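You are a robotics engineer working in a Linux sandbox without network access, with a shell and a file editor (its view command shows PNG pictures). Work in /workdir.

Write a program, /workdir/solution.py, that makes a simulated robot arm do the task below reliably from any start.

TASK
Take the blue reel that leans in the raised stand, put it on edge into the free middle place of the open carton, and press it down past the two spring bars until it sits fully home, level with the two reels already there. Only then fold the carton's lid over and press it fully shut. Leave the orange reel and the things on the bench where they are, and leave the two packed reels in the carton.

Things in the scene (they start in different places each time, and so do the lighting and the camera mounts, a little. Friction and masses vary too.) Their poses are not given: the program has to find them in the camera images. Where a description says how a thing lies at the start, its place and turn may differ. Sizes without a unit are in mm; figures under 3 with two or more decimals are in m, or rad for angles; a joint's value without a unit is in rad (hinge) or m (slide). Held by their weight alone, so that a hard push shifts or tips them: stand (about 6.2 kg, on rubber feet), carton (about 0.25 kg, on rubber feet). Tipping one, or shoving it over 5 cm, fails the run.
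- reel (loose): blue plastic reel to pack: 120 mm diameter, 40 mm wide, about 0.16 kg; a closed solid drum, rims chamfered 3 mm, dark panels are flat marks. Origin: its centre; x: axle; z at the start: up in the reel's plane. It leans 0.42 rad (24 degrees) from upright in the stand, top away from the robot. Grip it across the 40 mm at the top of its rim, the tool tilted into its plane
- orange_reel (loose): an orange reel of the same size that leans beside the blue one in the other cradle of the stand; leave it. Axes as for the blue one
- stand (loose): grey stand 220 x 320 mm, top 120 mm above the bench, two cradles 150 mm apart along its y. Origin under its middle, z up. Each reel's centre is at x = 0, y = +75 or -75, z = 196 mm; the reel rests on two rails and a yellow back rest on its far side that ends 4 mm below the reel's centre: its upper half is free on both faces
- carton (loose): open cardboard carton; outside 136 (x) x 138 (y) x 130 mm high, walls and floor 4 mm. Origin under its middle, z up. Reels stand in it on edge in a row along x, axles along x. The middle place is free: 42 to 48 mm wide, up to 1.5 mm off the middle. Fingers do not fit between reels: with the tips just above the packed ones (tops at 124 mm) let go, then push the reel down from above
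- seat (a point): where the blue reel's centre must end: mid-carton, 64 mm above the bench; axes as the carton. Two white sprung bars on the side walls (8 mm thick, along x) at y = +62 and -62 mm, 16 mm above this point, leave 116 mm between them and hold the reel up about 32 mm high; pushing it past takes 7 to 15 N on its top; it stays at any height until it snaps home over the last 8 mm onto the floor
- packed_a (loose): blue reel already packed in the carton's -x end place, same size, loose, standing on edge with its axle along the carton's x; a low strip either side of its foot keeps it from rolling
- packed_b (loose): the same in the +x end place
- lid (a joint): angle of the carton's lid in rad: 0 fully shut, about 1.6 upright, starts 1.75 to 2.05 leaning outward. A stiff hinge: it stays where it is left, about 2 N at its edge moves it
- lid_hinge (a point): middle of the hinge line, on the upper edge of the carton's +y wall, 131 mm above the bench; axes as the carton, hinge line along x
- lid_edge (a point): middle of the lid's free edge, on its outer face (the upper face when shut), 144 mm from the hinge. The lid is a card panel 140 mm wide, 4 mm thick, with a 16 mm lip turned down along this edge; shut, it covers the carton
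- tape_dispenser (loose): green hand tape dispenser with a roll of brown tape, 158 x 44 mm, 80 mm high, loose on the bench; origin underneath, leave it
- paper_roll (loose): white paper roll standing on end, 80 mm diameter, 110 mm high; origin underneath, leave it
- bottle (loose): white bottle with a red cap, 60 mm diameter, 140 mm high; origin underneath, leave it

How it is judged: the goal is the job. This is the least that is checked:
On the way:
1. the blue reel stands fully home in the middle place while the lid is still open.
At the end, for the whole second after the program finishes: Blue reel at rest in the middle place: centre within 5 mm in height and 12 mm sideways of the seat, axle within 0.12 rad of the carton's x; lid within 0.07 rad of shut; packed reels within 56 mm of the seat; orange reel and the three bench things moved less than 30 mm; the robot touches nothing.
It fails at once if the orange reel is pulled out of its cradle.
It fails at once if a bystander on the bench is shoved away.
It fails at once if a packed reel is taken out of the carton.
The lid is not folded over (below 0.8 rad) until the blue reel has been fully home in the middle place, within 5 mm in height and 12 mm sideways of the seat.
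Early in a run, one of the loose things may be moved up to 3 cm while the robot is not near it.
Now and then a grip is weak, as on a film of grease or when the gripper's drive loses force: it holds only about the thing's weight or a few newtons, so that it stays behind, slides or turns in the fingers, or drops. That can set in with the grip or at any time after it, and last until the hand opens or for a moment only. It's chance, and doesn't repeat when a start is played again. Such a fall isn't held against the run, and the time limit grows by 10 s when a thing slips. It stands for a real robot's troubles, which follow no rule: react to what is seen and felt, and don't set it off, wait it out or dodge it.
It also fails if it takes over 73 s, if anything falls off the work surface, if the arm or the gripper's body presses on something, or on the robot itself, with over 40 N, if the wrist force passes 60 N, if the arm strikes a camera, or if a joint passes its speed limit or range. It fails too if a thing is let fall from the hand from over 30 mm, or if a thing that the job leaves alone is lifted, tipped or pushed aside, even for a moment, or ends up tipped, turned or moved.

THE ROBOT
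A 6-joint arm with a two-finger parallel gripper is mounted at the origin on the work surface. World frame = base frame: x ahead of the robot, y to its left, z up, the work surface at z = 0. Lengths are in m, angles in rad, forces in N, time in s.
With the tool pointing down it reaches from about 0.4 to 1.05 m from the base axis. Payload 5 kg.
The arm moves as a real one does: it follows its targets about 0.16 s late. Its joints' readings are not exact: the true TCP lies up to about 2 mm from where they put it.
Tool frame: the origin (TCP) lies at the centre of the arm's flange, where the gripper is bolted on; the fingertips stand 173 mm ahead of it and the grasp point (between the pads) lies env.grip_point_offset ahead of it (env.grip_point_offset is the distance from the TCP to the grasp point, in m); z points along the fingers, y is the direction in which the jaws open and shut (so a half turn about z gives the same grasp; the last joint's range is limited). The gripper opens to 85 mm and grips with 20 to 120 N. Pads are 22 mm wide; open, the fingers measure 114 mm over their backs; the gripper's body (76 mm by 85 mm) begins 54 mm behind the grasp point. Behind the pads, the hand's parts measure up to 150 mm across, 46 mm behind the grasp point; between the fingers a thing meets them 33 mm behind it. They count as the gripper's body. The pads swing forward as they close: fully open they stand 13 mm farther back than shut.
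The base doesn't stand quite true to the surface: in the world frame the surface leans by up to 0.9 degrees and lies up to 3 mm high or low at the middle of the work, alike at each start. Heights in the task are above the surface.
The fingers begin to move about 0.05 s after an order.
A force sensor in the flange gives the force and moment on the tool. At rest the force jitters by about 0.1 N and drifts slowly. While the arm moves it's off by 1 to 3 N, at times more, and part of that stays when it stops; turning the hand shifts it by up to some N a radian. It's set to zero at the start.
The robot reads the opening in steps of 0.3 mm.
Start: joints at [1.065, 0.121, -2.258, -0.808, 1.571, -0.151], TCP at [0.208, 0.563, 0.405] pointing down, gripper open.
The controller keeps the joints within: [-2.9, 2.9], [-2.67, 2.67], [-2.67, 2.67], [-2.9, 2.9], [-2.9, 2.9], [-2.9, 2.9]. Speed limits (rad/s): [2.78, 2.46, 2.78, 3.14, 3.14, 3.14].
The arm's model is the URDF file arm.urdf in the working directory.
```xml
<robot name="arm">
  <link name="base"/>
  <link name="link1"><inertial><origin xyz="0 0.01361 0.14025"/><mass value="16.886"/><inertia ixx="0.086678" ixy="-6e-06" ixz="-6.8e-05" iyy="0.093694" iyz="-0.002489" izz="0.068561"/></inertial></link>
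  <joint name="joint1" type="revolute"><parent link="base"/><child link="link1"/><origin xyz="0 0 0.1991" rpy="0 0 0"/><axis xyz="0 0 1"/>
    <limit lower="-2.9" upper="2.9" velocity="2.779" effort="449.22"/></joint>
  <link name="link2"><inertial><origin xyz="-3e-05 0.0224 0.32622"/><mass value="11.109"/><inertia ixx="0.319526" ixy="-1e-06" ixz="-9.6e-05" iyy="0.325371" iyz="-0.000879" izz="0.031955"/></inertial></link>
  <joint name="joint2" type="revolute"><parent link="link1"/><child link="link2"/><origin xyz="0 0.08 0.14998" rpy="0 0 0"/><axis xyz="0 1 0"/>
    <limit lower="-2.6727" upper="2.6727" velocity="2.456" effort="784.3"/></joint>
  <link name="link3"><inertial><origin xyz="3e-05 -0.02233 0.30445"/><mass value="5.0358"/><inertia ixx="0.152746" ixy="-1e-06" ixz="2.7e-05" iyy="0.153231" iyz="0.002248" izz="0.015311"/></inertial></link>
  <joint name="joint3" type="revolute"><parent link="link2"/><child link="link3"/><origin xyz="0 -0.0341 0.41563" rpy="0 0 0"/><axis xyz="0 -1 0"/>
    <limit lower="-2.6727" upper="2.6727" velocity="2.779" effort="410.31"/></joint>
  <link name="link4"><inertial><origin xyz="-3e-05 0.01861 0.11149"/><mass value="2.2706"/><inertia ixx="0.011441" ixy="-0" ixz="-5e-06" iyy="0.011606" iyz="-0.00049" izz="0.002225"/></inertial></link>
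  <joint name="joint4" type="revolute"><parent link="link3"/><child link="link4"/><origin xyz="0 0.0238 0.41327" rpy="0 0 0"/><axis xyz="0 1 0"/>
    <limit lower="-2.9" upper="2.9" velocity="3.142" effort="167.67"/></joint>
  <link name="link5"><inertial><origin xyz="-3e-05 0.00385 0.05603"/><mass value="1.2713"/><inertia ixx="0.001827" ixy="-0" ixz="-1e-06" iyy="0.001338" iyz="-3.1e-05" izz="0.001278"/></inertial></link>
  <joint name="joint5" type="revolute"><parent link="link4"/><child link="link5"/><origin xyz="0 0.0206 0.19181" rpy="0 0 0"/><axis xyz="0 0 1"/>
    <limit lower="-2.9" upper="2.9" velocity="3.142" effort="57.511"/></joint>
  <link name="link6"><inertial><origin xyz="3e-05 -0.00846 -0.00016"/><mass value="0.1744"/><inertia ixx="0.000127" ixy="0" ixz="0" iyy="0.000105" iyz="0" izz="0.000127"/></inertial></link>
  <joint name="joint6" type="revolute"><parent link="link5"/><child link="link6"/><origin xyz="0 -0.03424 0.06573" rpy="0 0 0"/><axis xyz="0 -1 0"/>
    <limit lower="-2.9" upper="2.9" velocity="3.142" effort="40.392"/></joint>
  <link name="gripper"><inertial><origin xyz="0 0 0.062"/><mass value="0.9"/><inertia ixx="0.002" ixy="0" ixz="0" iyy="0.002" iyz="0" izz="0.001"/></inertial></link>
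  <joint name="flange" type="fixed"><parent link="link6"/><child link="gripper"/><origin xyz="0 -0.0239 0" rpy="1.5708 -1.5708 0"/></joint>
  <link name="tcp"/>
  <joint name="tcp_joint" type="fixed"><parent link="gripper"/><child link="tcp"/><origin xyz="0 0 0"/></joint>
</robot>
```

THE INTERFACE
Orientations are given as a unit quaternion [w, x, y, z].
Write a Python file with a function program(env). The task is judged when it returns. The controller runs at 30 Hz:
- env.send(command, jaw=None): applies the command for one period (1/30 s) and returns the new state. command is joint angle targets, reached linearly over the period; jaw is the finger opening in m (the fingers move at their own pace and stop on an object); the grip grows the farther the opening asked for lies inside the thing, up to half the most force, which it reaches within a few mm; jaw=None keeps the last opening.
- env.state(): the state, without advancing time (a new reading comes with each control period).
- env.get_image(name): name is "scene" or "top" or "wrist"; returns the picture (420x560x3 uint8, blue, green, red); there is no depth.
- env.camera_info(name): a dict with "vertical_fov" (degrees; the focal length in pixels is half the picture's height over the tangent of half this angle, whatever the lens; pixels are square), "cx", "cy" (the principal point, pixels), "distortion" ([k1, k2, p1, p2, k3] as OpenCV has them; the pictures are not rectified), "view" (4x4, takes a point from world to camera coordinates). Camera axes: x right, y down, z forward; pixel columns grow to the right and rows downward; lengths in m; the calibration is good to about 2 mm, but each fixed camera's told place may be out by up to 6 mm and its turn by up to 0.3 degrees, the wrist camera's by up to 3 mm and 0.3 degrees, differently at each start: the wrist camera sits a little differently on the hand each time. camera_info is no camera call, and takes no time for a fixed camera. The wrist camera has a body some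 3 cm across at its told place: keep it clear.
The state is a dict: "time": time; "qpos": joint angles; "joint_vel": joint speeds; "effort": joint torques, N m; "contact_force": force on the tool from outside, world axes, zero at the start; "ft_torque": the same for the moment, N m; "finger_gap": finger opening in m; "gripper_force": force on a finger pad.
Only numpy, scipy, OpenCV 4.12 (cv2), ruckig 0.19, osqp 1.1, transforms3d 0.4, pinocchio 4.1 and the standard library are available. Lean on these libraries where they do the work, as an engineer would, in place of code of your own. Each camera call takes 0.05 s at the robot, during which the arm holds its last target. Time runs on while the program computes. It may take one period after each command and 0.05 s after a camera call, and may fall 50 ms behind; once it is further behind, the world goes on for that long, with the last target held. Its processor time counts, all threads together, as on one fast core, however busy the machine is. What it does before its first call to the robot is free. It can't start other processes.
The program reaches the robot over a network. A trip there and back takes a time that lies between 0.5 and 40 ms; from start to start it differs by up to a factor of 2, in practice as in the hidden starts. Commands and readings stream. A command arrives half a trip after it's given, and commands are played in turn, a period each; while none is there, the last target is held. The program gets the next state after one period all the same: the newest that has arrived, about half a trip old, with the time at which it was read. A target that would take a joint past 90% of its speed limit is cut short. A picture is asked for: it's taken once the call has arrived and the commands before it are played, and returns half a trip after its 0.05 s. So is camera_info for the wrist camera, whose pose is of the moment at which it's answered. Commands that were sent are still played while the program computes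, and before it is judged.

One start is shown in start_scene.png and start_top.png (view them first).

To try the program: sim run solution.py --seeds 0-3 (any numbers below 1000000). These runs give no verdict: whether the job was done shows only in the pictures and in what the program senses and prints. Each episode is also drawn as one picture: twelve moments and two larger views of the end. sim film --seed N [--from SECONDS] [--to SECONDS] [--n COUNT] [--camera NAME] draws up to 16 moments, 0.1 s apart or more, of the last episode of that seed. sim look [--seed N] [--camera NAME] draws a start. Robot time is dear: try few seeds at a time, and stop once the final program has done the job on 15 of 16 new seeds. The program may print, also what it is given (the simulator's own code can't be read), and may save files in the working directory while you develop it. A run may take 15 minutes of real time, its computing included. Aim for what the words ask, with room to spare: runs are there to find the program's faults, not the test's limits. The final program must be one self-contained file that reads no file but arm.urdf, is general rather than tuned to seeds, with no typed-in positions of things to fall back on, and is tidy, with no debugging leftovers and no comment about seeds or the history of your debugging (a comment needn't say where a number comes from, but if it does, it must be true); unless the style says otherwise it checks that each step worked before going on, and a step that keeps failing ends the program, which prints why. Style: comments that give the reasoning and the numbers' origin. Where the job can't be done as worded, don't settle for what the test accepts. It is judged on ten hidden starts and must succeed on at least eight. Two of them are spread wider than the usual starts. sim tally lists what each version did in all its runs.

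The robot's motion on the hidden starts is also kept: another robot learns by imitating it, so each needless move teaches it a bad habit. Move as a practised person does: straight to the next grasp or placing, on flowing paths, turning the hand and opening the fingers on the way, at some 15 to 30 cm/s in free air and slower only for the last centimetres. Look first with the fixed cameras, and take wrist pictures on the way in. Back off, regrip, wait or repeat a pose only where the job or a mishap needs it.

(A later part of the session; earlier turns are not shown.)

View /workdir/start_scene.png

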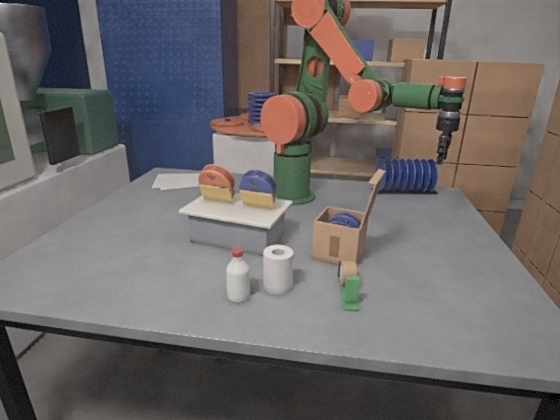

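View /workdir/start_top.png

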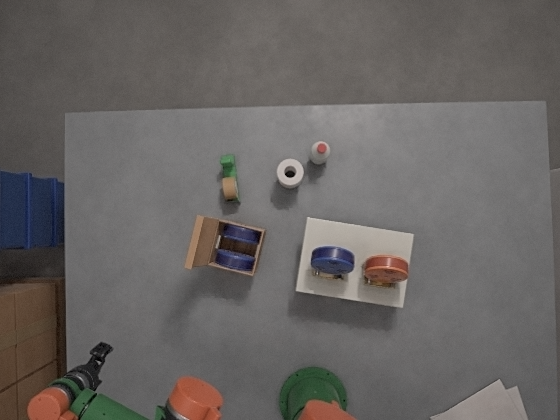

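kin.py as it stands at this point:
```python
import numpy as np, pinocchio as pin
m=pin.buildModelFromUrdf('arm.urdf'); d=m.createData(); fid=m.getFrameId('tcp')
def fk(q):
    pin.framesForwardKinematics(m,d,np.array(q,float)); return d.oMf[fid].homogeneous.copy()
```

```bash
cd /workdir; mkdir -p src; cat > src/a_head.py <<'E'
"""Pack the blue reel into the carton's middle place and shut the lid.

Plan: find things roughly with the fixed cameras, measure them with the wrist camera on the
way in, carry the reel over, set it on the spring bars, press it home with the shut fingers
and fold the lid over with the same fingertips. Lengths are in m, angles in rad, forces in N.
"""
from collections import namedtuple
from itertools import product

import cv2
import numpy as np
import pinocchio as pin
from transforms3d.euler import euler2mat, mat2euler

cv2.setNumThreads(1)  # the time of all threads is charged, so more of them gain nothing

# Sizes from the task description.
REEL_R, REEL_HALF, CHAMFER = 0.060, 0.020, 0.003
CRADLE_Z, CRADLE_LEAN, CRADLE_PITCH = 0.196, 0.42, 0.150
BOX_X, BOX_Y, BOX_H, WALL = 0.068, 0.069, 0.130, 0.004  # x and y are half sizes
SEAT_Z, BARS_HOLD = 0.064, 0.032
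PACKED_TOP = SEAT_Z + REEL_R
PACKED_X = 0.0425  # a packed reel's centre, for the mean gap of 45 mm
HINGE_Z, LID_LENGTH, LID_HALF, LIP = 0.131, 0.144, 0.070, 0.016
TIP, TIP_RETREAT, PAD_HALF, JAW_MAX = 0.173, 0.013, 0.011, 0.085
PERIOD = 1 / 30

BAND_HALF = 0.012  # half the dark band round a reel's tread, measured in wrist pictures


class Failure(Exception):
    """A step that cannot be completed; the text says why."""


# ---------------------------------------------------------------- geometry

def frame(x=0.0, y=0.0, z=0.0, roll=0.0, pitch=0.0, yaw=0.0):
    T = np.eye(4)
    T[:3, :3] = euler2mat(roll, pitch, yaw)
    T[:3, 3] = x, y, z
    return T


def unframe(T):
    return np.r_[T[:3, 3], mat2euler(T[:3, :3])]


def apply(T, points):
    return np.asarray(points) @ T[:3, :3].T + T[:3, 3]


inv = np.linalg.inv


def corners(low, high):
    return np.array(list(product(*zip(low, high))))


def box_solid(T, low, high):
    """A convex solid is kept as its planes: rows p with p . (x, y, z, 1) <= 0 inside."""
    return np.c_[np.r_[np.eye(3), -np.eye(3)], np.r_[np.negative(high), low]] @ inv(T)


def ring(x, radius, angles):
    """Points on a circle round a reel's axle; angle 0 is its top."""
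    return np.c_[np.full(len(angles), x), radius * np.sin(angles), radius * np.cos(angles)]


AROUND = np.linspace(-np.pi, np.pi, 48, endpoint=False)
REEL_POINTS = np.vstack([ring(side * x, r, AROUND) for side in (-1, 1)
                         for x, r in ((REEL_HALF - CHAMFER, REEL_R), (REEL_HALF, REEL_R - CHAMFER))])


def reel_solid(T, margin):
    tread = np.c_[ring(0, 1, AROUND[::3]), np.full(16, -REEL_R - margin)]
    faces = [[side, 0, 0, -REEL_HALF - margin] for side in (-1, 1)]
    return np.r_[tread, faces] @ inv(T)


def blocked(eye, points, solids, reach=1.0):
    """Which rays from the eye meet a solid within `reach` times the way to their point."""
    hit = np.zeros(len(points), bool)
    for planes in solids:
        rate = (points - eye) @ planes[:, :3].T
        t = -(planes[:, :3] @ eye + planes[:, 3]) / np.where(rate == 0, 1e-12, rate)
        enter = np.where(rate < 0, t, 0).max(axis=1)
        leave = np.where(rate >= 0, t, reach).min(axis=1)
        hit |= enter < np.minimum(leave, reach)
    return hit

E
cat > src/b_vision.py <<'E'

# ---------------------------------------------------------------- vision
# Each thing is a wire model whose edges are matched to colour steps in the pictures.
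# Blue less red tells the reels, the grey bench and the card apart under any of the lights.

BLUE, CARD, DARK = (1, 0, -1), (-1, 0, 1), (0, 0, -1)  # weights on blue, green, red

# Points on edges in one part's frame. Seen along the tangent, `colour` is higher on the left.
Edges = namedtuple("Edges", "part points tangents colour")
Fit = namedtuple("Fit", "params support")  # support: the share of edge points that matched


class View:
    """A picture with its camera; `solids` are known things in front of the scene."""

    def __init__(self, image, info, pose=None, solids=()):
        self.image, self.solids = image, list(solids)
        focal = image.shape[0] / 2 / np.tan(np.radians(info["vertical_fov"]) / 2)
        self.K = np.array([[focal, 0, info["cx"]], [0, focal, info["cy"]], [0, 0, 1]])
        self.distortion = np.asarray(info["distortion"], float)
        self.pose = inv(info["view"]) if pose is None else pose
        self.eye, self.to_camera = self.pose[:3, 3], inv(self.pose)
        self.channels = {}

    def project(self, points):
        """OpenCV's lens model; cv2.projectPoints is too slow here, as it adds a Jacobian."""
        p = apply(self.to_camera, points)
        x, y = np.clip(p[:, :2] / np.maximum(p[:, 2:], 1e-3), -2, 2).T
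        k1, k2, p1, p2, k3 = self.distortion
        r2 = x * x + y * y
        radial = 1 + r2 * (k1 + r2 * (k2 + r2 * k3))
        xy = np.c_[x * radial + 2 * p1 * x * y + p2 * (r2 + 2 * x * x),
                   y * radial + 2 * p2 * x * y + p1 * (r2 + 2 * y * y)]
        return xy * self.K[0, 0] + self.K[:2, 2]

    def at_height(self, pixels, z):
        xy = cv2.undistortPoints(np.float64(pixels).reshape(-1, 1, 2), self.K, self.distortion)
        rays = np.c_[xy[:, 0], np.ones(len(xy))] @ self.pose[:3, :3].T
        return self.eye + rays * (z - self.eye[2]) / rays[:, 2:]

    def sample(self, colour, pixels, blur):
        if (colour, blur) not in self.channels:
            channel = cv2.transform(np.float32(self.image), np.float32([colour]))
            self.channels[colour, blur] = cv2.GaussianBlur(channel, (0, 0), blur)
        return cv2.remap(self.channels[colour, blur], np.float32(pixels), None, cv2.INTER_LINEAR,
                         borderMode=cv2.BORDER_REPLICATE)

    def sees(self, points):
        uv = self.project(points)
        inside = ((uv > 3) & (uv < np.array(self.image.shape[1::-1]) - 4)).all(axis=1)
        return inside & ~blocked(self.eye, points, self.solids)

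    def normals(self, points, tangents):
        """Pixels of edge points, and unit vectors across the edge to its left side."""
        uv = self.project(points)
        along = self.project(points + 1e-3 * tangents) - uv
        along /= np.linalg.norm(along, axis=1, keepdims=True) + 1e-12
        return uv, np.c_[along[:, 1], -along[:, 0]]


def polyline(vertices, spacing=0.007):
    """Evenly spaced points and their tangents along a chain of straight edges."""
    steps = np.diff(vertices, axis=0)
    lengths = np.linalg.norm(steps, axis=1)
    ends = np.cumsum(lengths)
    s = np.arange(spacing / 2, ends[-1], spacing)
    i = np.searchsorted(ends, s)
    tangents = steps[i] / lengths[i, None]
    return np.asarray(vertices)[i + 1] - tangents * (ends[i] - s)[:, None], tangents


def outline(view, T, points):
    """The outline of a convex part, running so that the part is on the left."""
    uv = np.float32(view.project(apply(T, points)))
    hull = cv2.convexHull(uv, clockwise=True, returnPoints=False)[:, 0]
    return polyline(points[np.r_[hull, hull[0]]])


def band(view, T):
    """Both borders of a reel's dark band where the tread faces the camera."""
    eye = apply(inv(T), view.eye)
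    radial = ring(0, 1, AROUND)
    sight = eye - REEL_R * radial
    facing = AROUND[(sight * radial).sum(axis=1) > 0.3 * np.linalg.norm(sight, axis=1)]
    return (np.vstack([ring(side * BAND_HALF, REEL_R, facing) for side in (-1, 1)]),
            np.vstack([-side * ring(0, 1, facing + np.pi / 2) for side in (-1, 1)]))


def unhidden(view, T, edge, solids, reach=1.0):
    keep = ~blocked(view.eye, apply(T, edge[0]), solids, reach)
    return edge[0][keep], edge[1][keep]


def close_up(view, T):
    """Whether the 4 mm details of a thing (rim, band borders) span 3 pixels or more."""
    return WALL * view.K[0, 0] / np.linalg.norm(T[:3, 3] - view.eye) > 3


class Reel:
    """Parameters: x, y, z, roll (unused: it is round), lean, yaw."""

    @staticmethod
    def frames(p):
        return [frame(*p)]

    @staticmethod
    def edges(view, frames):
        found = [Edges(0, *outline(view, frames[0], REEL_POINTS), BLUE)]
        if close_up(view, frames[0]):
            found.append(Edges(0, *band(view, frames[0]), BLUE))
        return found


class Carton:
    """Parameters: x, y, z, roll, pitch, yaw, lid angle, x of each packed reel."""

    LID_ANGLE = 6
    BODY = (-BOX_X, -BOX_Y, 0), (BOX_X, BOX_Y, BOX_H)
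    # In the lid's frame the origin is on the hinge and the axes are the carton's when shut.
    PANEL = (-LID_HALF, -LID_LENGTH, 0), (LID_HALF, 0, WALL)
    FLAP = (-LID_HALF, -LID_LENGTH, -LIP), (LID_HALF, WALL - LID_LENGTH, 0)

    @staticmethod
    def frames(p):
        T = frame(*p[:6])
        return [T, T @ frame(0, BOX_Y, HINGE_Z, -p[6]), T @ frame(p[7], 0, SEAT_Z),
                T @ frame(p[8], 0, SEAT_Z)]

    @classmethod
    def edges(cls, view, frames):
        boxes = [(0, cls.BODY), (1, cls.PANEL), (1, cls.FLAP)]
        solids = [box_solid(frames[part], *box) for part, box in boxes]
        found = []
        for i, (part, box) in enumerate(boxes):
            # An outline shows only against the bench: not behind, nor in front of, other card.
            edge = outline(view, frames[part], corners(*box))
            others = solids[:i] + solids[i + 1:]
            found.append(Edges(part, *unhidden(view, frames[part], edge, others, 9), CARD))
        if close_up(view, frames[0] @ frame(z=BOX_H)):
            # The walls' upper edge catches the light: it is brighter than their sides.
            loop = np.array([[-1, 1, 1], [-1, -1, 1], [1, -1, 1], [1, 1, 1], [-1, 1, 1]])
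            outer = polyline(loop[:4] * (BOX_X, BOX_Y, BOX_H))
            inner = polyline(loop[::-1] * (BOX_X - WALL, BOX_Y - WALL, BOX_H))
            for edge in (outer, inner):
                found.append(Edges(0, *unhidden(view, frames[0], edge, solids[1:]), CARD))
            walls = [box_solid(frames[0], (-BOX_X, y, 0), (BOX_X, y + WALL, BOX_H))
                     for y in (-BOX_Y, BOX_Y - WALL)]
            for part in (2, 3):
                points, tangents = unhidden(view, frames[part], band(view, frames[part]),
                                            walls + solids[1:])
                upper = points[:, 2] > REEL_R / 2  # lower down it lies in shadow
                found.append(Edges(part, points[upper], tangents[upper], BLUE))
        return found


class OpenPads:
    """The open fingertips in the flange's frame. Parameters: how far they seem shifted."""

    @staticmethod
    def frames(p):
        return [frame(*p)]

    @staticmethod
    def edges(view, frames):
        y, z = JAW_MAX / 2, TIP - TIP_RETREAT
        x = PAD_HALF - 0.002  # short of the rounded corners
        lines = [[(x, y, z), (-x, y, z)], [(-x, -y, z), (x, -y, z)],  # along each tip
                 [(PAD_HALF, y + 0.005, z), (PAD_HALF, y + 0.001, z)],  # across each tip
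                 [(PAD_HALF, -y - 0.001, z), (PAD_HALF, -y - 0.005, z)]]
        return [Edges(0, *polyline(np.array(line), 0.001), DARK) for line in lines]


def visible_edges(model, params, views):
    """Per view and group of edges in sight: the view, the edges, their pixels and normals."""
    frames = model.frames(params)
    for view in views:
        for edges in model.edges(view, frames):
            T = frames[edges.part]
            seen = view.sees(apply(T, edges.points))
            if seen.any():
                edges = edges._replace(points=edges.points[seen], tangents=edges.tangents[seen])
                yield view, edges, *view.normals(apply(T, edges.points),
                                                 edges.tangents @ T[:3, :3].T)


def search(model, guess, views, span, turns):
    """Try a grid of shifts over the bench and of turns; return the best placed model."""
    steps = np.arange(-span, span + 1e-6, 0.005)
    shifts = np.array(list(product(steps, steps)))
    best, best_score = guess, -np.inf
    for turn in turns:
        params = np.array(guess)
        params[5] += turn
        frames = model.frames(params)
        score, count = np.zeros(len(shifts)), 1
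        for view, edges, uv, normal in visible_edges(model, params, views):
            points, uv, normal = apply(frames[edges.part], edges.points)[::2], uv[::2], normal[::2]
            per_metre = np.array([view.project(points + 0.01 * d) - uv for d in np.eye(3)[:2]]) / 0.01
            moved = uv + np.tensordot(shifts, per_metre, 1)
            step = (view.sample(edges.colour, moved + 3 * normal, 2.0)
                    - view.sample(edges.colour, moved - 3 * normal, 2.0))
            score += np.clip(step, -30, 30).sum(axis=1)  # no one bright edge may outvote the rest
            count += len(uv)
        if score.max() / count > best_score:
            params[:2] += shifts[score.argmax()]
            best, best_score = params, score.max() / count
    return best


def match(view, colour, uv, normal, reach):
    """Offsets in pixels along the normals to the best step nearby, and which are real steps."""
    offsets = np.arange(-reach - 1, reach + 1.1, 0.5)
    profile = view.sample(colour, uv[:, None] + offsets[:, None] * normal[:, None], 0.7)
    slope, offsets = profile[:, 2:] - profile[:, :-2], offsets[1:-1]
    nearness = 1 - 0.5 * (offsets / (reach + 1)) ** 2
    rows, i = np.arange(len(uv)), (slope * nearness)[:, 1:-1].argmax(axis=1) + 1
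    before, peak, after = slope[rows, i - 1], slope[rows, i], slope[rows, i + 1]
    real = (peak > 3) & (peak >= before) & (peak >= after)  # 3 levels a pixel is above the noise
    return offsets[i] + 0.25 * (after - before) / np.maximum(2 * peak - before - after, 1e-3), real


def refine(model, guess, sigma, views, reaches=(8, 5, 3, 2)):
    """Match edges and solve for the parameters, in rounds of shrinking reach (pixels).

    `sigma` is how far each parameter may be from the guess (0 fixes it). Residuals get Cauchy
    weights, so that glints and things in front do not pull the fit.
    """
    guess, sigma = np.array(guess, float), np.array(sigma, float)
    params, free, support = guess.copy(), np.flatnonzero(sigma), 0.0
    nudges = 1e-3 * np.diag(sigma)[free]
    for reach in reaches:
        nudged = [model.frames(params + nudge) for nudge in nudges]
        rows, offsets, total = [], [], 0
        for view, edges, uv, normal in visible_edges(model, params, views):
            offset, real = match(view, edges.colour, uv, normal, reach)
            moved = view.project(np.vstack([apply(f[edges.part], edges.points) for f in nudged]))
            rates = ((moved.reshape(len(free), -1, 2) - uv) * normal).sum(axis=2).T / 1e-3
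            rows.append(rates[real])
            offsets.append(offset[real])
            total += len(uv)
        if total < 20:
            return Fit(guess, 0.0)
        J, offset = np.vstack(rows), np.concatenate(offsets)
        drift, step = (params - guess)[free] / sigma[free], np.zeros(len(free))
        for _ in range(5):
            # Errors along one edge go together, so a point counts as 2 pixels uncertain.
            weight = 0.25 / (1 + ((offset - J @ step) / (0.3 * reach)) ** 2)
            step = np.linalg.solve(J.T * weight @ J + np.eye(len(free)), J.T * weight @ offset - drift)
        params[free] += step * sigma[free]
        support = np.count_nonzero(np.abs(offset - J @ step) < 1.2) / total
    return Fit(params, support)


def blue_patches(top):
    """Blue patches on the bench within reach, largest first, as (pixel, card round it)."""
    blue, _, red = cv2.split(np.float32(cv2.blur(top.image, (3, 3))))
    tint = (blue - red) / (blue + red + 20)  # grey is near 0, reels above 0.15, card below -0.15
    pixel = (top.eye[2] - BOX_H) / top.K[0, 0]
    bridge = np.ones((int(0.065 / pixel),) * 2, np.uint8)  # joins the packed reels over the gap
    mask = cv2.morphologyEx(np.uint8(tint > 0.15), cv2.MORPH_CLOSE, bridge)
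    _, _, stats, centres = cv2.connectedComponentsWithStats(mask)
    patches = []
    for i in np.argsort(-stats[1:, cv2.CC_STAT_AREA]) + 1:
        u, v, width, height, area = stats[i]
        x, y, _ = top.at_height(centres[i], BOX_H)[0]
        # Stock at the back and beside the bench is blue too: keep to the sector ahead.
        if 0.002 < area * pixel ** 2 < 0.04 and 0.25 < x < 1.05 and abs(y) < 0.6:
            round_it = tint[max(v - 4, 0):v + height + 4, max(u - 4, 0):u + width + 4]
            patches.append((centres[i], np.mean(round_it < -0.12)))
    return patches

E
cat > dev.py <<'E'
import pickle,glob,time
exec(open('src/a_head.py').read()+open('src/b_vision.py').read())
from kin import fk
np.set_printoptions(precision=4,suppress=True,linewidth=170)
def draw(model,p,view,k=3,crop=True):
    im=cv2.resize(view.image,None,fx=k,fy=k,interpolation=cv2.INTER_CUBIC); U=[]
    for v,e,uv,n in visible_edges(model,p,[view]):
        o,r=match(v,e.colour,uv,n,2); U.append(uv)
        for a,b,oo,rr in zip(uv,n,o,r):
            c=(0,255,0) if rr and abs(oo)<1.2 else (0,0,255)
            A=tuple(np.int32(np.round((a+.5)*k-.5))); cv2.circle(im,A,1,c,-1); cv2.line(im,A,tuple(np.int32((a+.5+b*1.5)*k)),c)
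    if crop and U:
        U=np.vstack(U); c=(U.min(0)+U.max(0))/2*k
        im=cv2.getRectSubPix(im,(crop if crop>1 else 500,)*2,(float(int(c[0]))+.5,float(int(c[1]))+.5))
    return im
def grid(a,n,f):
    a=a+[a[0]*0]*(-len(a)%n); cv2.imwrite(f,np.vstack([np.hstack(a[i:i+n]) for i in range(0,len(a),n)]))
E
cat > t1.py <<'E'
from dev import *
out=[];out2=[]
for f in sorted(glob.glob('data/p1*')):
    D=pickle.load(open(f,'rb')); top,scene=View(*D['top']),View(*D['scene'])
    t=time.process_time(); P=blue_patches(top); print(P)
    c=max(P,key=lambda a:a[1]); r=min(P,key=lambda a:a[1])
    g=np.r_[top.at_height(c[0],.11)[0,:2],0,0,0,0,1.9,-PACKED_X,PACKED_X]
    g=search(Carton,g,[top],.02,np.arange(-.9,.91,.1)); print(g,time.process_time()-t)
    C=refine(Carton,g,[.02,.02,.004,0,0,.1,.15,0,0],[top,scene]); print(C,time.process_time()-t)
    g=np.r_[top.at_height(r[0],CRADLE_Z)[0],0,.42,0]
    g=search(Reel,g,[top],.01,np.arange(-.9,.91,.15)); 
    R=refine(Reel,g,[.02,.02,.004,0,0,.2],[top],(4,3,2)); print(R,D['coarse'][1],time.process_time()-t)
    out+=[draw(Carton,C.params,top,4,400),draw(Carton,C.params,scene,4,400),draw(Reel,R.params,top,4,400)]
    info,s=D['winfo']; X=inv(fk(s['qpos']))@inv(info['view'])
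    v=View(D['pics'][0][1],info,X); F=refine(OpenPads,np.zeros(3),[.003]*3,[v],(12,6,3,2)); print('pads',F)
    print([refine(OpenPads,np.zeros(3),[.003]*3,[View(D['pics'][i][1],info,X)],(12,6,3,2)).params*1e3 for i in (1,2,7,9)])
    out.append(draw(OpenPads,F.params,v,4,False)[1020:1420,1200:1600])
    X=frame(*-F.params)@X
    ts=np.array([s['time'] for q,s in D['log']]); qs=np.array([s['qpos'] for q,s in D['log']])
    for i,(tag,im,k,t0,s) in enumerate(D['pics']):
        T=np.r_[ts[:k],s['time']]; Q=np.r_[qs[:k],[s['qpos']]]
        for dt in (0,.025,.05):
            v=View(im,info,fk([np.interp(s['time']-dt,T,c) for c in Q.T])@X); t=time.process_time()
            if i in(2,3,4,5):
                g=search(Carton,C.params,[v],.04,[0]); A=refine(Carton,g,[.02,.02,.01,.008,.008,.1,.1,.003,.003],[v]); print(tag,dt,A,round(time.process_time()-t,3))
                if dt==0 and i in(2,4): out2.append(draw(Carton,A.params,v,2,520))
            if i in(7,8,9,10):
                g=search(Reel,R.params,[v],.04,[0]); A=refine(Reel,g,[.02,.02,.01,0,.01,.1],[v]); print(tag,dt,A,round(time.process_time()-t,3))
                if dt==0 and i==10: out2.append(draw(Reel,A.params,v,2,520))
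            if tag in('carton','reel','reel2'): break
grid(out,4,'m1.png'); grid(out2,4,'m2.png')
E
OMP_NUM_THREADS=1 python t1.py
```

View /workdir/m1.png

View /workdir/m2.png

```text
[(array([214.8996, 272.3499]), np.float64(0.3215)), (array([368.979 , 227.8598]), np.float64(0.02923331494760066))]
[ 0.4494  0.2545  0.      0.      0.      0.1     1.9    -0.0425  0.0425] 0.4513574170000001
Fit(params=array([ 0.4512,  0.2593,  0.0105,  0.    ,  0.    ,  0.1163,  1.7882, -0.0425,  0.0425]), support=np.float64(0.5760598503740648)) 0.4972229709999998
Fit(params=array([ 0.5652, -0.1738,  0.1961,  0.    ,  0.42  ,  0.2635]), support=np.float64(0.5625)) 0.2278398177369709 0.587901913
pads Fit(params=array([-0.0027,  0.0014, -0.0026]), support=np.float64(0.9090909090909091))
[array([-2.463 ,  1.5359, -2.905 ]), array([-2.6531,  1.4286, -2.7175]), array([-2.8072,  1.553 , -2.7705]), array([-2.4681,  1.6101, -3.0359])]
tocarton 0 Fit(params=array([ 0.4493,  0.2377, -0.0051, -0.0011,  0.0036,  0.0361,  1.8081, -0.0427,  0.0415]), support=np.float64(0.511326860841424)) 0.068
tocarton 0.025 Fit(params=array([ 0.4481,  0.246 , -0.0047, -0.001 ,  0.0038,  0.0823,  1.8079, -0.0427,  0.0414]), support=np.float64(0.5242718446601942)) 0.074
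tocarton 0.05 Fit(params=array([ 0.4469,  0.2544, -0.0045, -0.0007,  0.0034,  0.1283,  1.8078, -0.0427,  0.0413]), support=np.float64(0.5275080906148867)) 0.068
carton 0 Fit(params=array([ 0.4462,  0.255 , -0.0041, -0.0062, -0.0021,  0.1461,  1.7923, -0.0429,  0.0422]), support=np.float64(0.5040650406504065)) 0.057
toreel 0 Fit(params=array([ 0.4477,  0.245 , -0.0027, -0.0032,  0.0018,  0.1503,  1.7604, -0.0429,  0.0416]), support=np.float64(0.48467966573816157)) 0.053
toreel 0.025 Fit(params=array([ 0.4468,  0.2501, -0.0033, -0.0037, -0.0001,  0.1493,  1.7747, -0.0427,  0.0417]), support=np.float64(0.48467966573816157)) 0.047
toreel 0.05 Fit(params=array([ 0.4458,  0.2552, -0.0037, -0.0042, -0.0019,  0.1489,  1.7861, -0.0429,  0.0417]), support=np.float64(0.49025069637883006)) 0.043
toreel 0 Fit(params=array([ 0.4493,  0.2343,  0.0005, -0.0006,  0.0014,  0.1471,  1.7883, -0.0429,  0.0418]), support=np.float64(0.42507645259938837)) 0.053
toreel 0.025 Fit(params=array([ 0.4471,  0.2451, -0.0012, -0.0032,  0.0012,  0.1456,  1.7882, -0.0428,  0.0418]), support=np.float64(0.4831804281345566)) 0.049
toreel 0.05 Fit(params=array([ 0.4447,  0.2559, -0.0031, -0.0021, -0.0001,  0.1477,  1.7884, -0.043 ,  0.0418]), support=np.float64(0.4525993883792049)) 0.055
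reel 0 Fit(params=array([ 0.558 , -0.1785,  0.1915,  0.    ,  0.4198,  0.2636]), support=np.float64(0.5161290322580645)) 0.015
toreel2 0 Fit(params=array([ 0.555 , -0.1788,  0.1851,  0.    ,  0.4195,  0.2586]), support=np.float64(0.3978494623655914)) 0.019
toreel2 0.025 Fit(params=array([ 0.5581, -0.1779,  0.1913,  0.    ,  0.4191,  0.2446]), support=np.float64(0.37362637362637363)) 0.015
toreel2 0.05 Fit(params=array([ 0.5578, -0.1782,  0.1912,  0.    ,  0.4198,  0.2669]), support=np.float64(0.5161290322580645)) 0.017
reel2 0 Fit(params=array([ 0.5581, -0.1778,  0.1916,  0.    ,  0.4192,  0.2674]), support=np.float64(0.3707865168539326)) 0.017
[(array([213.1659, 258.6138]), np.float64(0.22863636363636364)), (array([336.9903, 267.2934]), np.float64(0.0425531914893617))]
[ 0.4471  0.3015  0.      0.      0.      0.1     1.9    -0.0425  0.0425] 0.11075351500000075
Fit(params=array([ 0.4534,  0.2898, -0.0038,  0.    ,  0.    ,  0.1285,  2.0522, -0.0425,  0.0425]), support=np.float64(0.48756218905472637)) 0.15702979500000058
Fit(params=array([ 0.4396, -0.0763,  0.1958,  0.    ,  0.42  ,  0.3119]), support=np.float64(0.5625)) 0.34017571876007824 0.18693680800000045
pads Fit(params=array([-0.001 ,  0.0007, -0.003 ]), support=np.float64(0.8863636363636364))
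[array([-1.1146,  0.6144, -2.9768]), array([-1.0732,  0.6239, -3.0067]), array([-1.1415,  0.593 , -2.9446]), array([-1.123 ,  0.5961, -2.9871])]
tocarton 0 Fit(params=array([ 0.4566,  0.273 , -0.0056, -0.0004,  0.0003,  0.0518,  2.0867, -0.0414,  0.0425]), support=np.float64(0.5476190476190477)) 0.095
tocarton 0.025 Fit(params=array([ 0.4556,  0.2809, -0.0051,  0.0001,  0.0002,  0.0979,  2.084 , -0.0416,  0.0425]), support=np.float64(0.5340136054421769)) 0.067
tocarton 0.05 Fit(params=array([ 0.4545,  0.2887, -0.0051,  0.0003, -0.0004,  0.1432,  2.0863, -0.0416,  0.0425]), support=np.float64(0.5408163265306123)) 0.062
carton 0 Fit(params=array([ 0.4537,  0.2878, -0.0055, -0.0012, -0.    ,  0.1455,  2.0637, -0.0417,  0.0427]), support=np.float64(0.4921052631578947)) 0.068
toreel 0 Fit(params=array([ 0.4523,  0.2781, -0.0048, -0.004 ,  0.0042,  0.1469,  2.0725, -0.0419,  0.0427]), support=np.float64(0.5361111111111111)) 0.055
toreel 0.025 Fit(params=array([ 0.4528,  0.2826, -0.0053, -0.0039,  0.0031,  0.1466,  2.0698, -0.0411,  0.0426]), support=np.float64(0.5583333333333333)) 0.058
toreel 0.05 Fit(params=array([ 0.4535,  0.2873, -0.0061, -0.0035,  0.0015,  0.1471,  2.0772, -0.042 ,  0.0426]), support=np.float64(0.5555555555555556)) 0.064
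toreel 0 Fit(params=array([ 0.4503,  0.2698, -0.0041, -0.0027,  0.0029,  0.1473,  2.0699, -0.0414,  0.043 ]), support=np.float64(0.5562130177514792)) 0.053
toreel 0.025 Fit(params=array([ 0.4513,  0.2788, -0.005 , -0.0024,  0.0035,  0.1444,  2.0816, -0.0412,  0.0431]), support=np.float64(0.5650887573964497)) 0.051
toreel 0.05 Fit(params=array([ 0.4525,  0.2876, -0.0056, -0.0017,  0.0023,  0.1453,  2.082 , -0.0413,  0.0428]), support=np.float64(0.5798816568047337)) 0.056
reel 0 Fit(params=array([ 0.4325, -0.072 ,  0.1888,  0.    ,  0.4206,  0.3021]), support=np.float64(0.37362637362637363)) 0.015
toreel2 0 Fit(params=array([ 0.4291, -0.0723,  0.1809,  0.    ,  0.4207,  0.291 ]), support=np.float64(0.38461538461538464)) 0.015
toreel2 0.025 Fit(params=array([ 0.4304, -0.0719,  0.1834,  0.    ,  0.421 ,  0.2908]), support=np.float64(0.37362637362637363)) 0.015
toreel2 0.05 Fit(params=array([ 0.4322, -0.0714,  0.1869,  0.    ,  0.4207,  0.2882]), support=np.float64(0.3516483516483517)) 0.018
reel2 0 Fit(params=array([ 0.4333, -0.0717,  0.1898,  0.    ,  0.421 ,  0.2999]), support=np.float64(0.3707865168539326)) 0.015
[(array([207.0598, 234.8432]), np.float64(0.2597402597402597)), (array([337.4863, 232.3584]), np.float64(0.024324324324324326))]
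[ 0.5549  0.297   0.      0.      0.     -0.1     1.9    -0.0425  0.0425] 0.08280238799999928
Fit(params=array([ 0.5501,  0.29  , -0.0045,  0.    ,  0.    , -0.1366,  1.8547, -0.0425,  0.0425]), support=np.float64(0.3589108910891089)) 0.11783097699999967
Fit(params=array([ 0.5504, -0.0769,  0.196 ,  0.    ,  0.42  , -0.1071]), support=np.float64(0.578125)) -0.14189612927874626 0.14302678299999982
pads Fit(params=array([-0.0023, -0.0014, -0.0023]), support=np.float64(0.9090909090909091))
[array([-0.9932, -0.0418, -4.7594]), array([-2.3728, -1.3636, -2.0371]), array([-2.2865, -1.3456, -2.1817]), array([-2.2404, -1.3407, -2.2568])]
tocarton 0 Fit(params=array([ 0.5614,  0.2651, -0.0073,  0.0002,  0.001 , -0.2312,  1.872 , -0.042 ,  0.0413]), support=np.float64(0.5977859778597786)) 0.049
tocarton 0.025 Fit(params=array([ 0.5597,  0.2745, -0.0068,  0.0003,  0.001 , -0.1806,  1.8714, -0.042 ,  0.0414]), support=np.float64(0.6162361623616236)) 0.063
tocarton 0.05 Fit(params=array([ 0.5578,  0.2841, -0.0063,  0.0001,  0.0011, -0.1305,  1.8709, -0.0424,  0.0413]), support=np.float64(0.6273062730627307)) 0.056
carton 0 Fit(params=array([ 0.5559,  0.2861, -0.0041,  0.0007,  0.0022, -0.111 ,  1.8705, -0.0421,  0.042 ]), support=np.float64(0.4949238578680203)) 0.051
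toreel 0 Fit(params=array([ 0.5552,  0.276 , -0.004 , -0.0046,  0.0012, -0.1106,  1.8213, -0.0424,  0.0416]), support=np.float64(0.544973544973545)) 0.049
toreel 0.025 Fit(params=array([ 0.5555,  0.2807, -0.0041, -0.0049,  0.0005, -0.1105,  1.835 , -0.0423,  0.0416]), support=np.float64(0.517426273458445)) 0.05
toreel 0.05 Fit(params=array([ 0.5557,  0.2854, -0.0049, -0.0048, -0.0002, -0.1105,  1.8493, -0.0423,  0.0422]), support=np.float64(0.5311653116531165)) 0.053
toreel 0 Fit(params=array([ 0.554 ,  0.2652, -0.0017, -0.0012,  0.0037, -0.121 ,  1.8579, -0.0424,  0.0419]), support=np.float64(0.5190615835777126)) 0.06
toreel 0.025 Fit(params=array([ 0.5545,  0.2741, -0.0032, -0.0011,  0.0029, -0.1168,  1.868 , -0.0423,  0.0418]), support=np.float64(0.5718475073313783)) 0.06
toreel 0.05 Fit(params=array([ 0.5548,  0.2831, -0.0052, -0.0015,  0.0009, -0.1143,  1.8634, -0.0424,  0.0417]), support=np.float64(0.5689149560117303)) 0.061
reel 0 Fit(params=array([ 0.5505, -0.088 ,  0.1927,  0.    ,  0.4186, -0.1337]), support=np.float64(0.43157894736842106)) 0.02
toreel2 0 Fit(params=array([ 0.5467, -0.0872,  0.1858,  0.    ,  0.4189, -0.1322]), support=np.float64(0.49473684210526314)) 0.017
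toreel2 0.025 Fit(params=array([ 0.5483, -0.0875,  0.1885,  0.    ,  0.4172, -0.1338]), support=np.float64(0.4421052631578947)) 0.016
toreel2 0.05 Fit(params=array([ 0.5497, -0.0877,  0.191 ,  0.    ,  0.4176, -0.1326]), support=np.float64(0.43157894736842106)) 0.019
reel2 0 Fit(params=array([ 0.5509, -0.088 ,  0.1931,  0.    ,  0.4159, -0.1407]), support=np.float64(0.4842105263157895)) 0.019
[(array([198.5093, 257.3224]), np.float64(0.27708333333333335)), (array([339.1877, 245.0415]), np.float64(0.0))]
[ 0.4868  0.3085  0.      0.      0.     -0.      1.9    -0.0425  0.0425] 0.08739235300000026
Fit(params=array([ 0.4839,  0.3078, -0.0001,  0.    ,  0.    , -0.0505,  1.9172, -0.0425,  0.0425]), support=np.float64(0.5459057071960298)) 0.12807385300000007
Fit(params=array([ 0.5205, -0.0981,  0.1958,  0.    ,  0.42  ,  0.1226]), support=np.float64(0.65625)) 0.19915260913996183 0.15010096500000003
pads Fit(params=array([-0.0034,  0.0011, -0.0012]), support=np.float64(0.8636363636363636))
[array([-1.9442,  2.3343, -3.678 ]), array([-3.3325,  0.9562, -1.1537]), array([-3.374 ,  1.0264, -1.2616]), array([-3.4085,  1.0244, -1.2788])]
tocarton 0 Fit(params=array([ 0.4792,  0.2843, -0.0083, -0.0015,  0.0001, -0.1573,  1.9599, -0.0418,  0.0421]), support=np.float64(0.42955326460481097)) 0.055
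tocarton 0.025 Fit(params=array([ 0.4784,  0.2923, -0.0074, -0.002 , -0.0009, -0.1079,  1.9584, -0.0425,  0.0421]), support=np.float64(0.44329896907216493)) 0.056
tocarton 0.05 Fit(params=array([ 0.4772,  0.3006, -0.0066, -0.0022, -0.0002, -0.0566,  1.9558, -0.0415,  0.0421]), support=np.float64(0.45017182130584193)) 0.047
carton 0 Fit(params=array([ 0.4755,  0.303 , -0.0046, -0.0008,  0.002 , -0.0449,  1.9283, -0.0421,  0.042 ]), support=np.float64(0.42278481012658226)) 0.051
toreel 0 Fit(params=array([ 0.4758,  0.2901, -0.0028, -0.0064,  0.0025, -0.0365,  1.8732, -0.0424,  0.0417]), support=np.float64(0.4696132596685083)) 0.057
toreel 0.025 Fit(params=array([ 0.4757,  0.2953, -0.0031, -0.0048,  0.0012, -0.0386,  1.8931, -0.0422,  0.0417]), support=np.float64(0.481994459833795)) 0.059
toreel 0.05 Fit(params=array([ 0.4754,  0.2996, -0.0045, -0.007 ,  0.0018, -0.042 ,  1.9062, -0.0424,  0.0419]), support=np.float64(0.45429362880886426)) 0.058
toreel 0 Fit(params=array([ 0.4759,  0.2768,  0.001 ,  0.    ,  0.0005, -0.0367,  1.9207, -0.042 ,  0.0419]), support=np.float64(0.4065281899109792)) 0.046
toreel 0.025 Fit(params=array([ 0.4756,  0.2867, -0.0012, -0.0005,  0.0016, -0.0431,  1.9202, -0.0418,  0.0421]), support=np.float64(0.4124629080118694)) 0.053
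toreel 0.05 Fit(params=array([ 0.4749,  0.2976, -0.0026, -0.0064,  0.0035, -0.0482,  1.9163, -0.0416,  0.0422]), support=np.float64(0.4626865671641791)) 0.044
reel 0 Fit(params=array([ 0.5081, -0.1   ,  0.1868,  0.    ,  0.42  ,  0.1235]), support=np.float64(0.43956043956043955)) 0.017
toreel2 0 Fit(params=array([ 0.5053, -0.1011,  0.1824,  0.    ,  0.42  ,  0.1266]), support=np.float64(0.3626373626373626)) 0.023
toreel2 0.025 Fit(params=array([ 0.5068, -0.1009,  0.1843,  0.    ,  0.42  ,  0.1196]), support=np.float64(0.3626373626373626)) 0.026
toreel2 0.05 Fit(params=array([ 0.508 , -0.1005,  0.1875,  0.    ,  0.4205,  0.1276]), support=np.float64(0.4175824175824176)) 0.016
reel2 0 Fit(params=array([ 0.5097, -0.0999,  0.1894,  0.    ,  0.4198,  0.1199]), support=np.float64(0.39080459770114945)) 0.016
```

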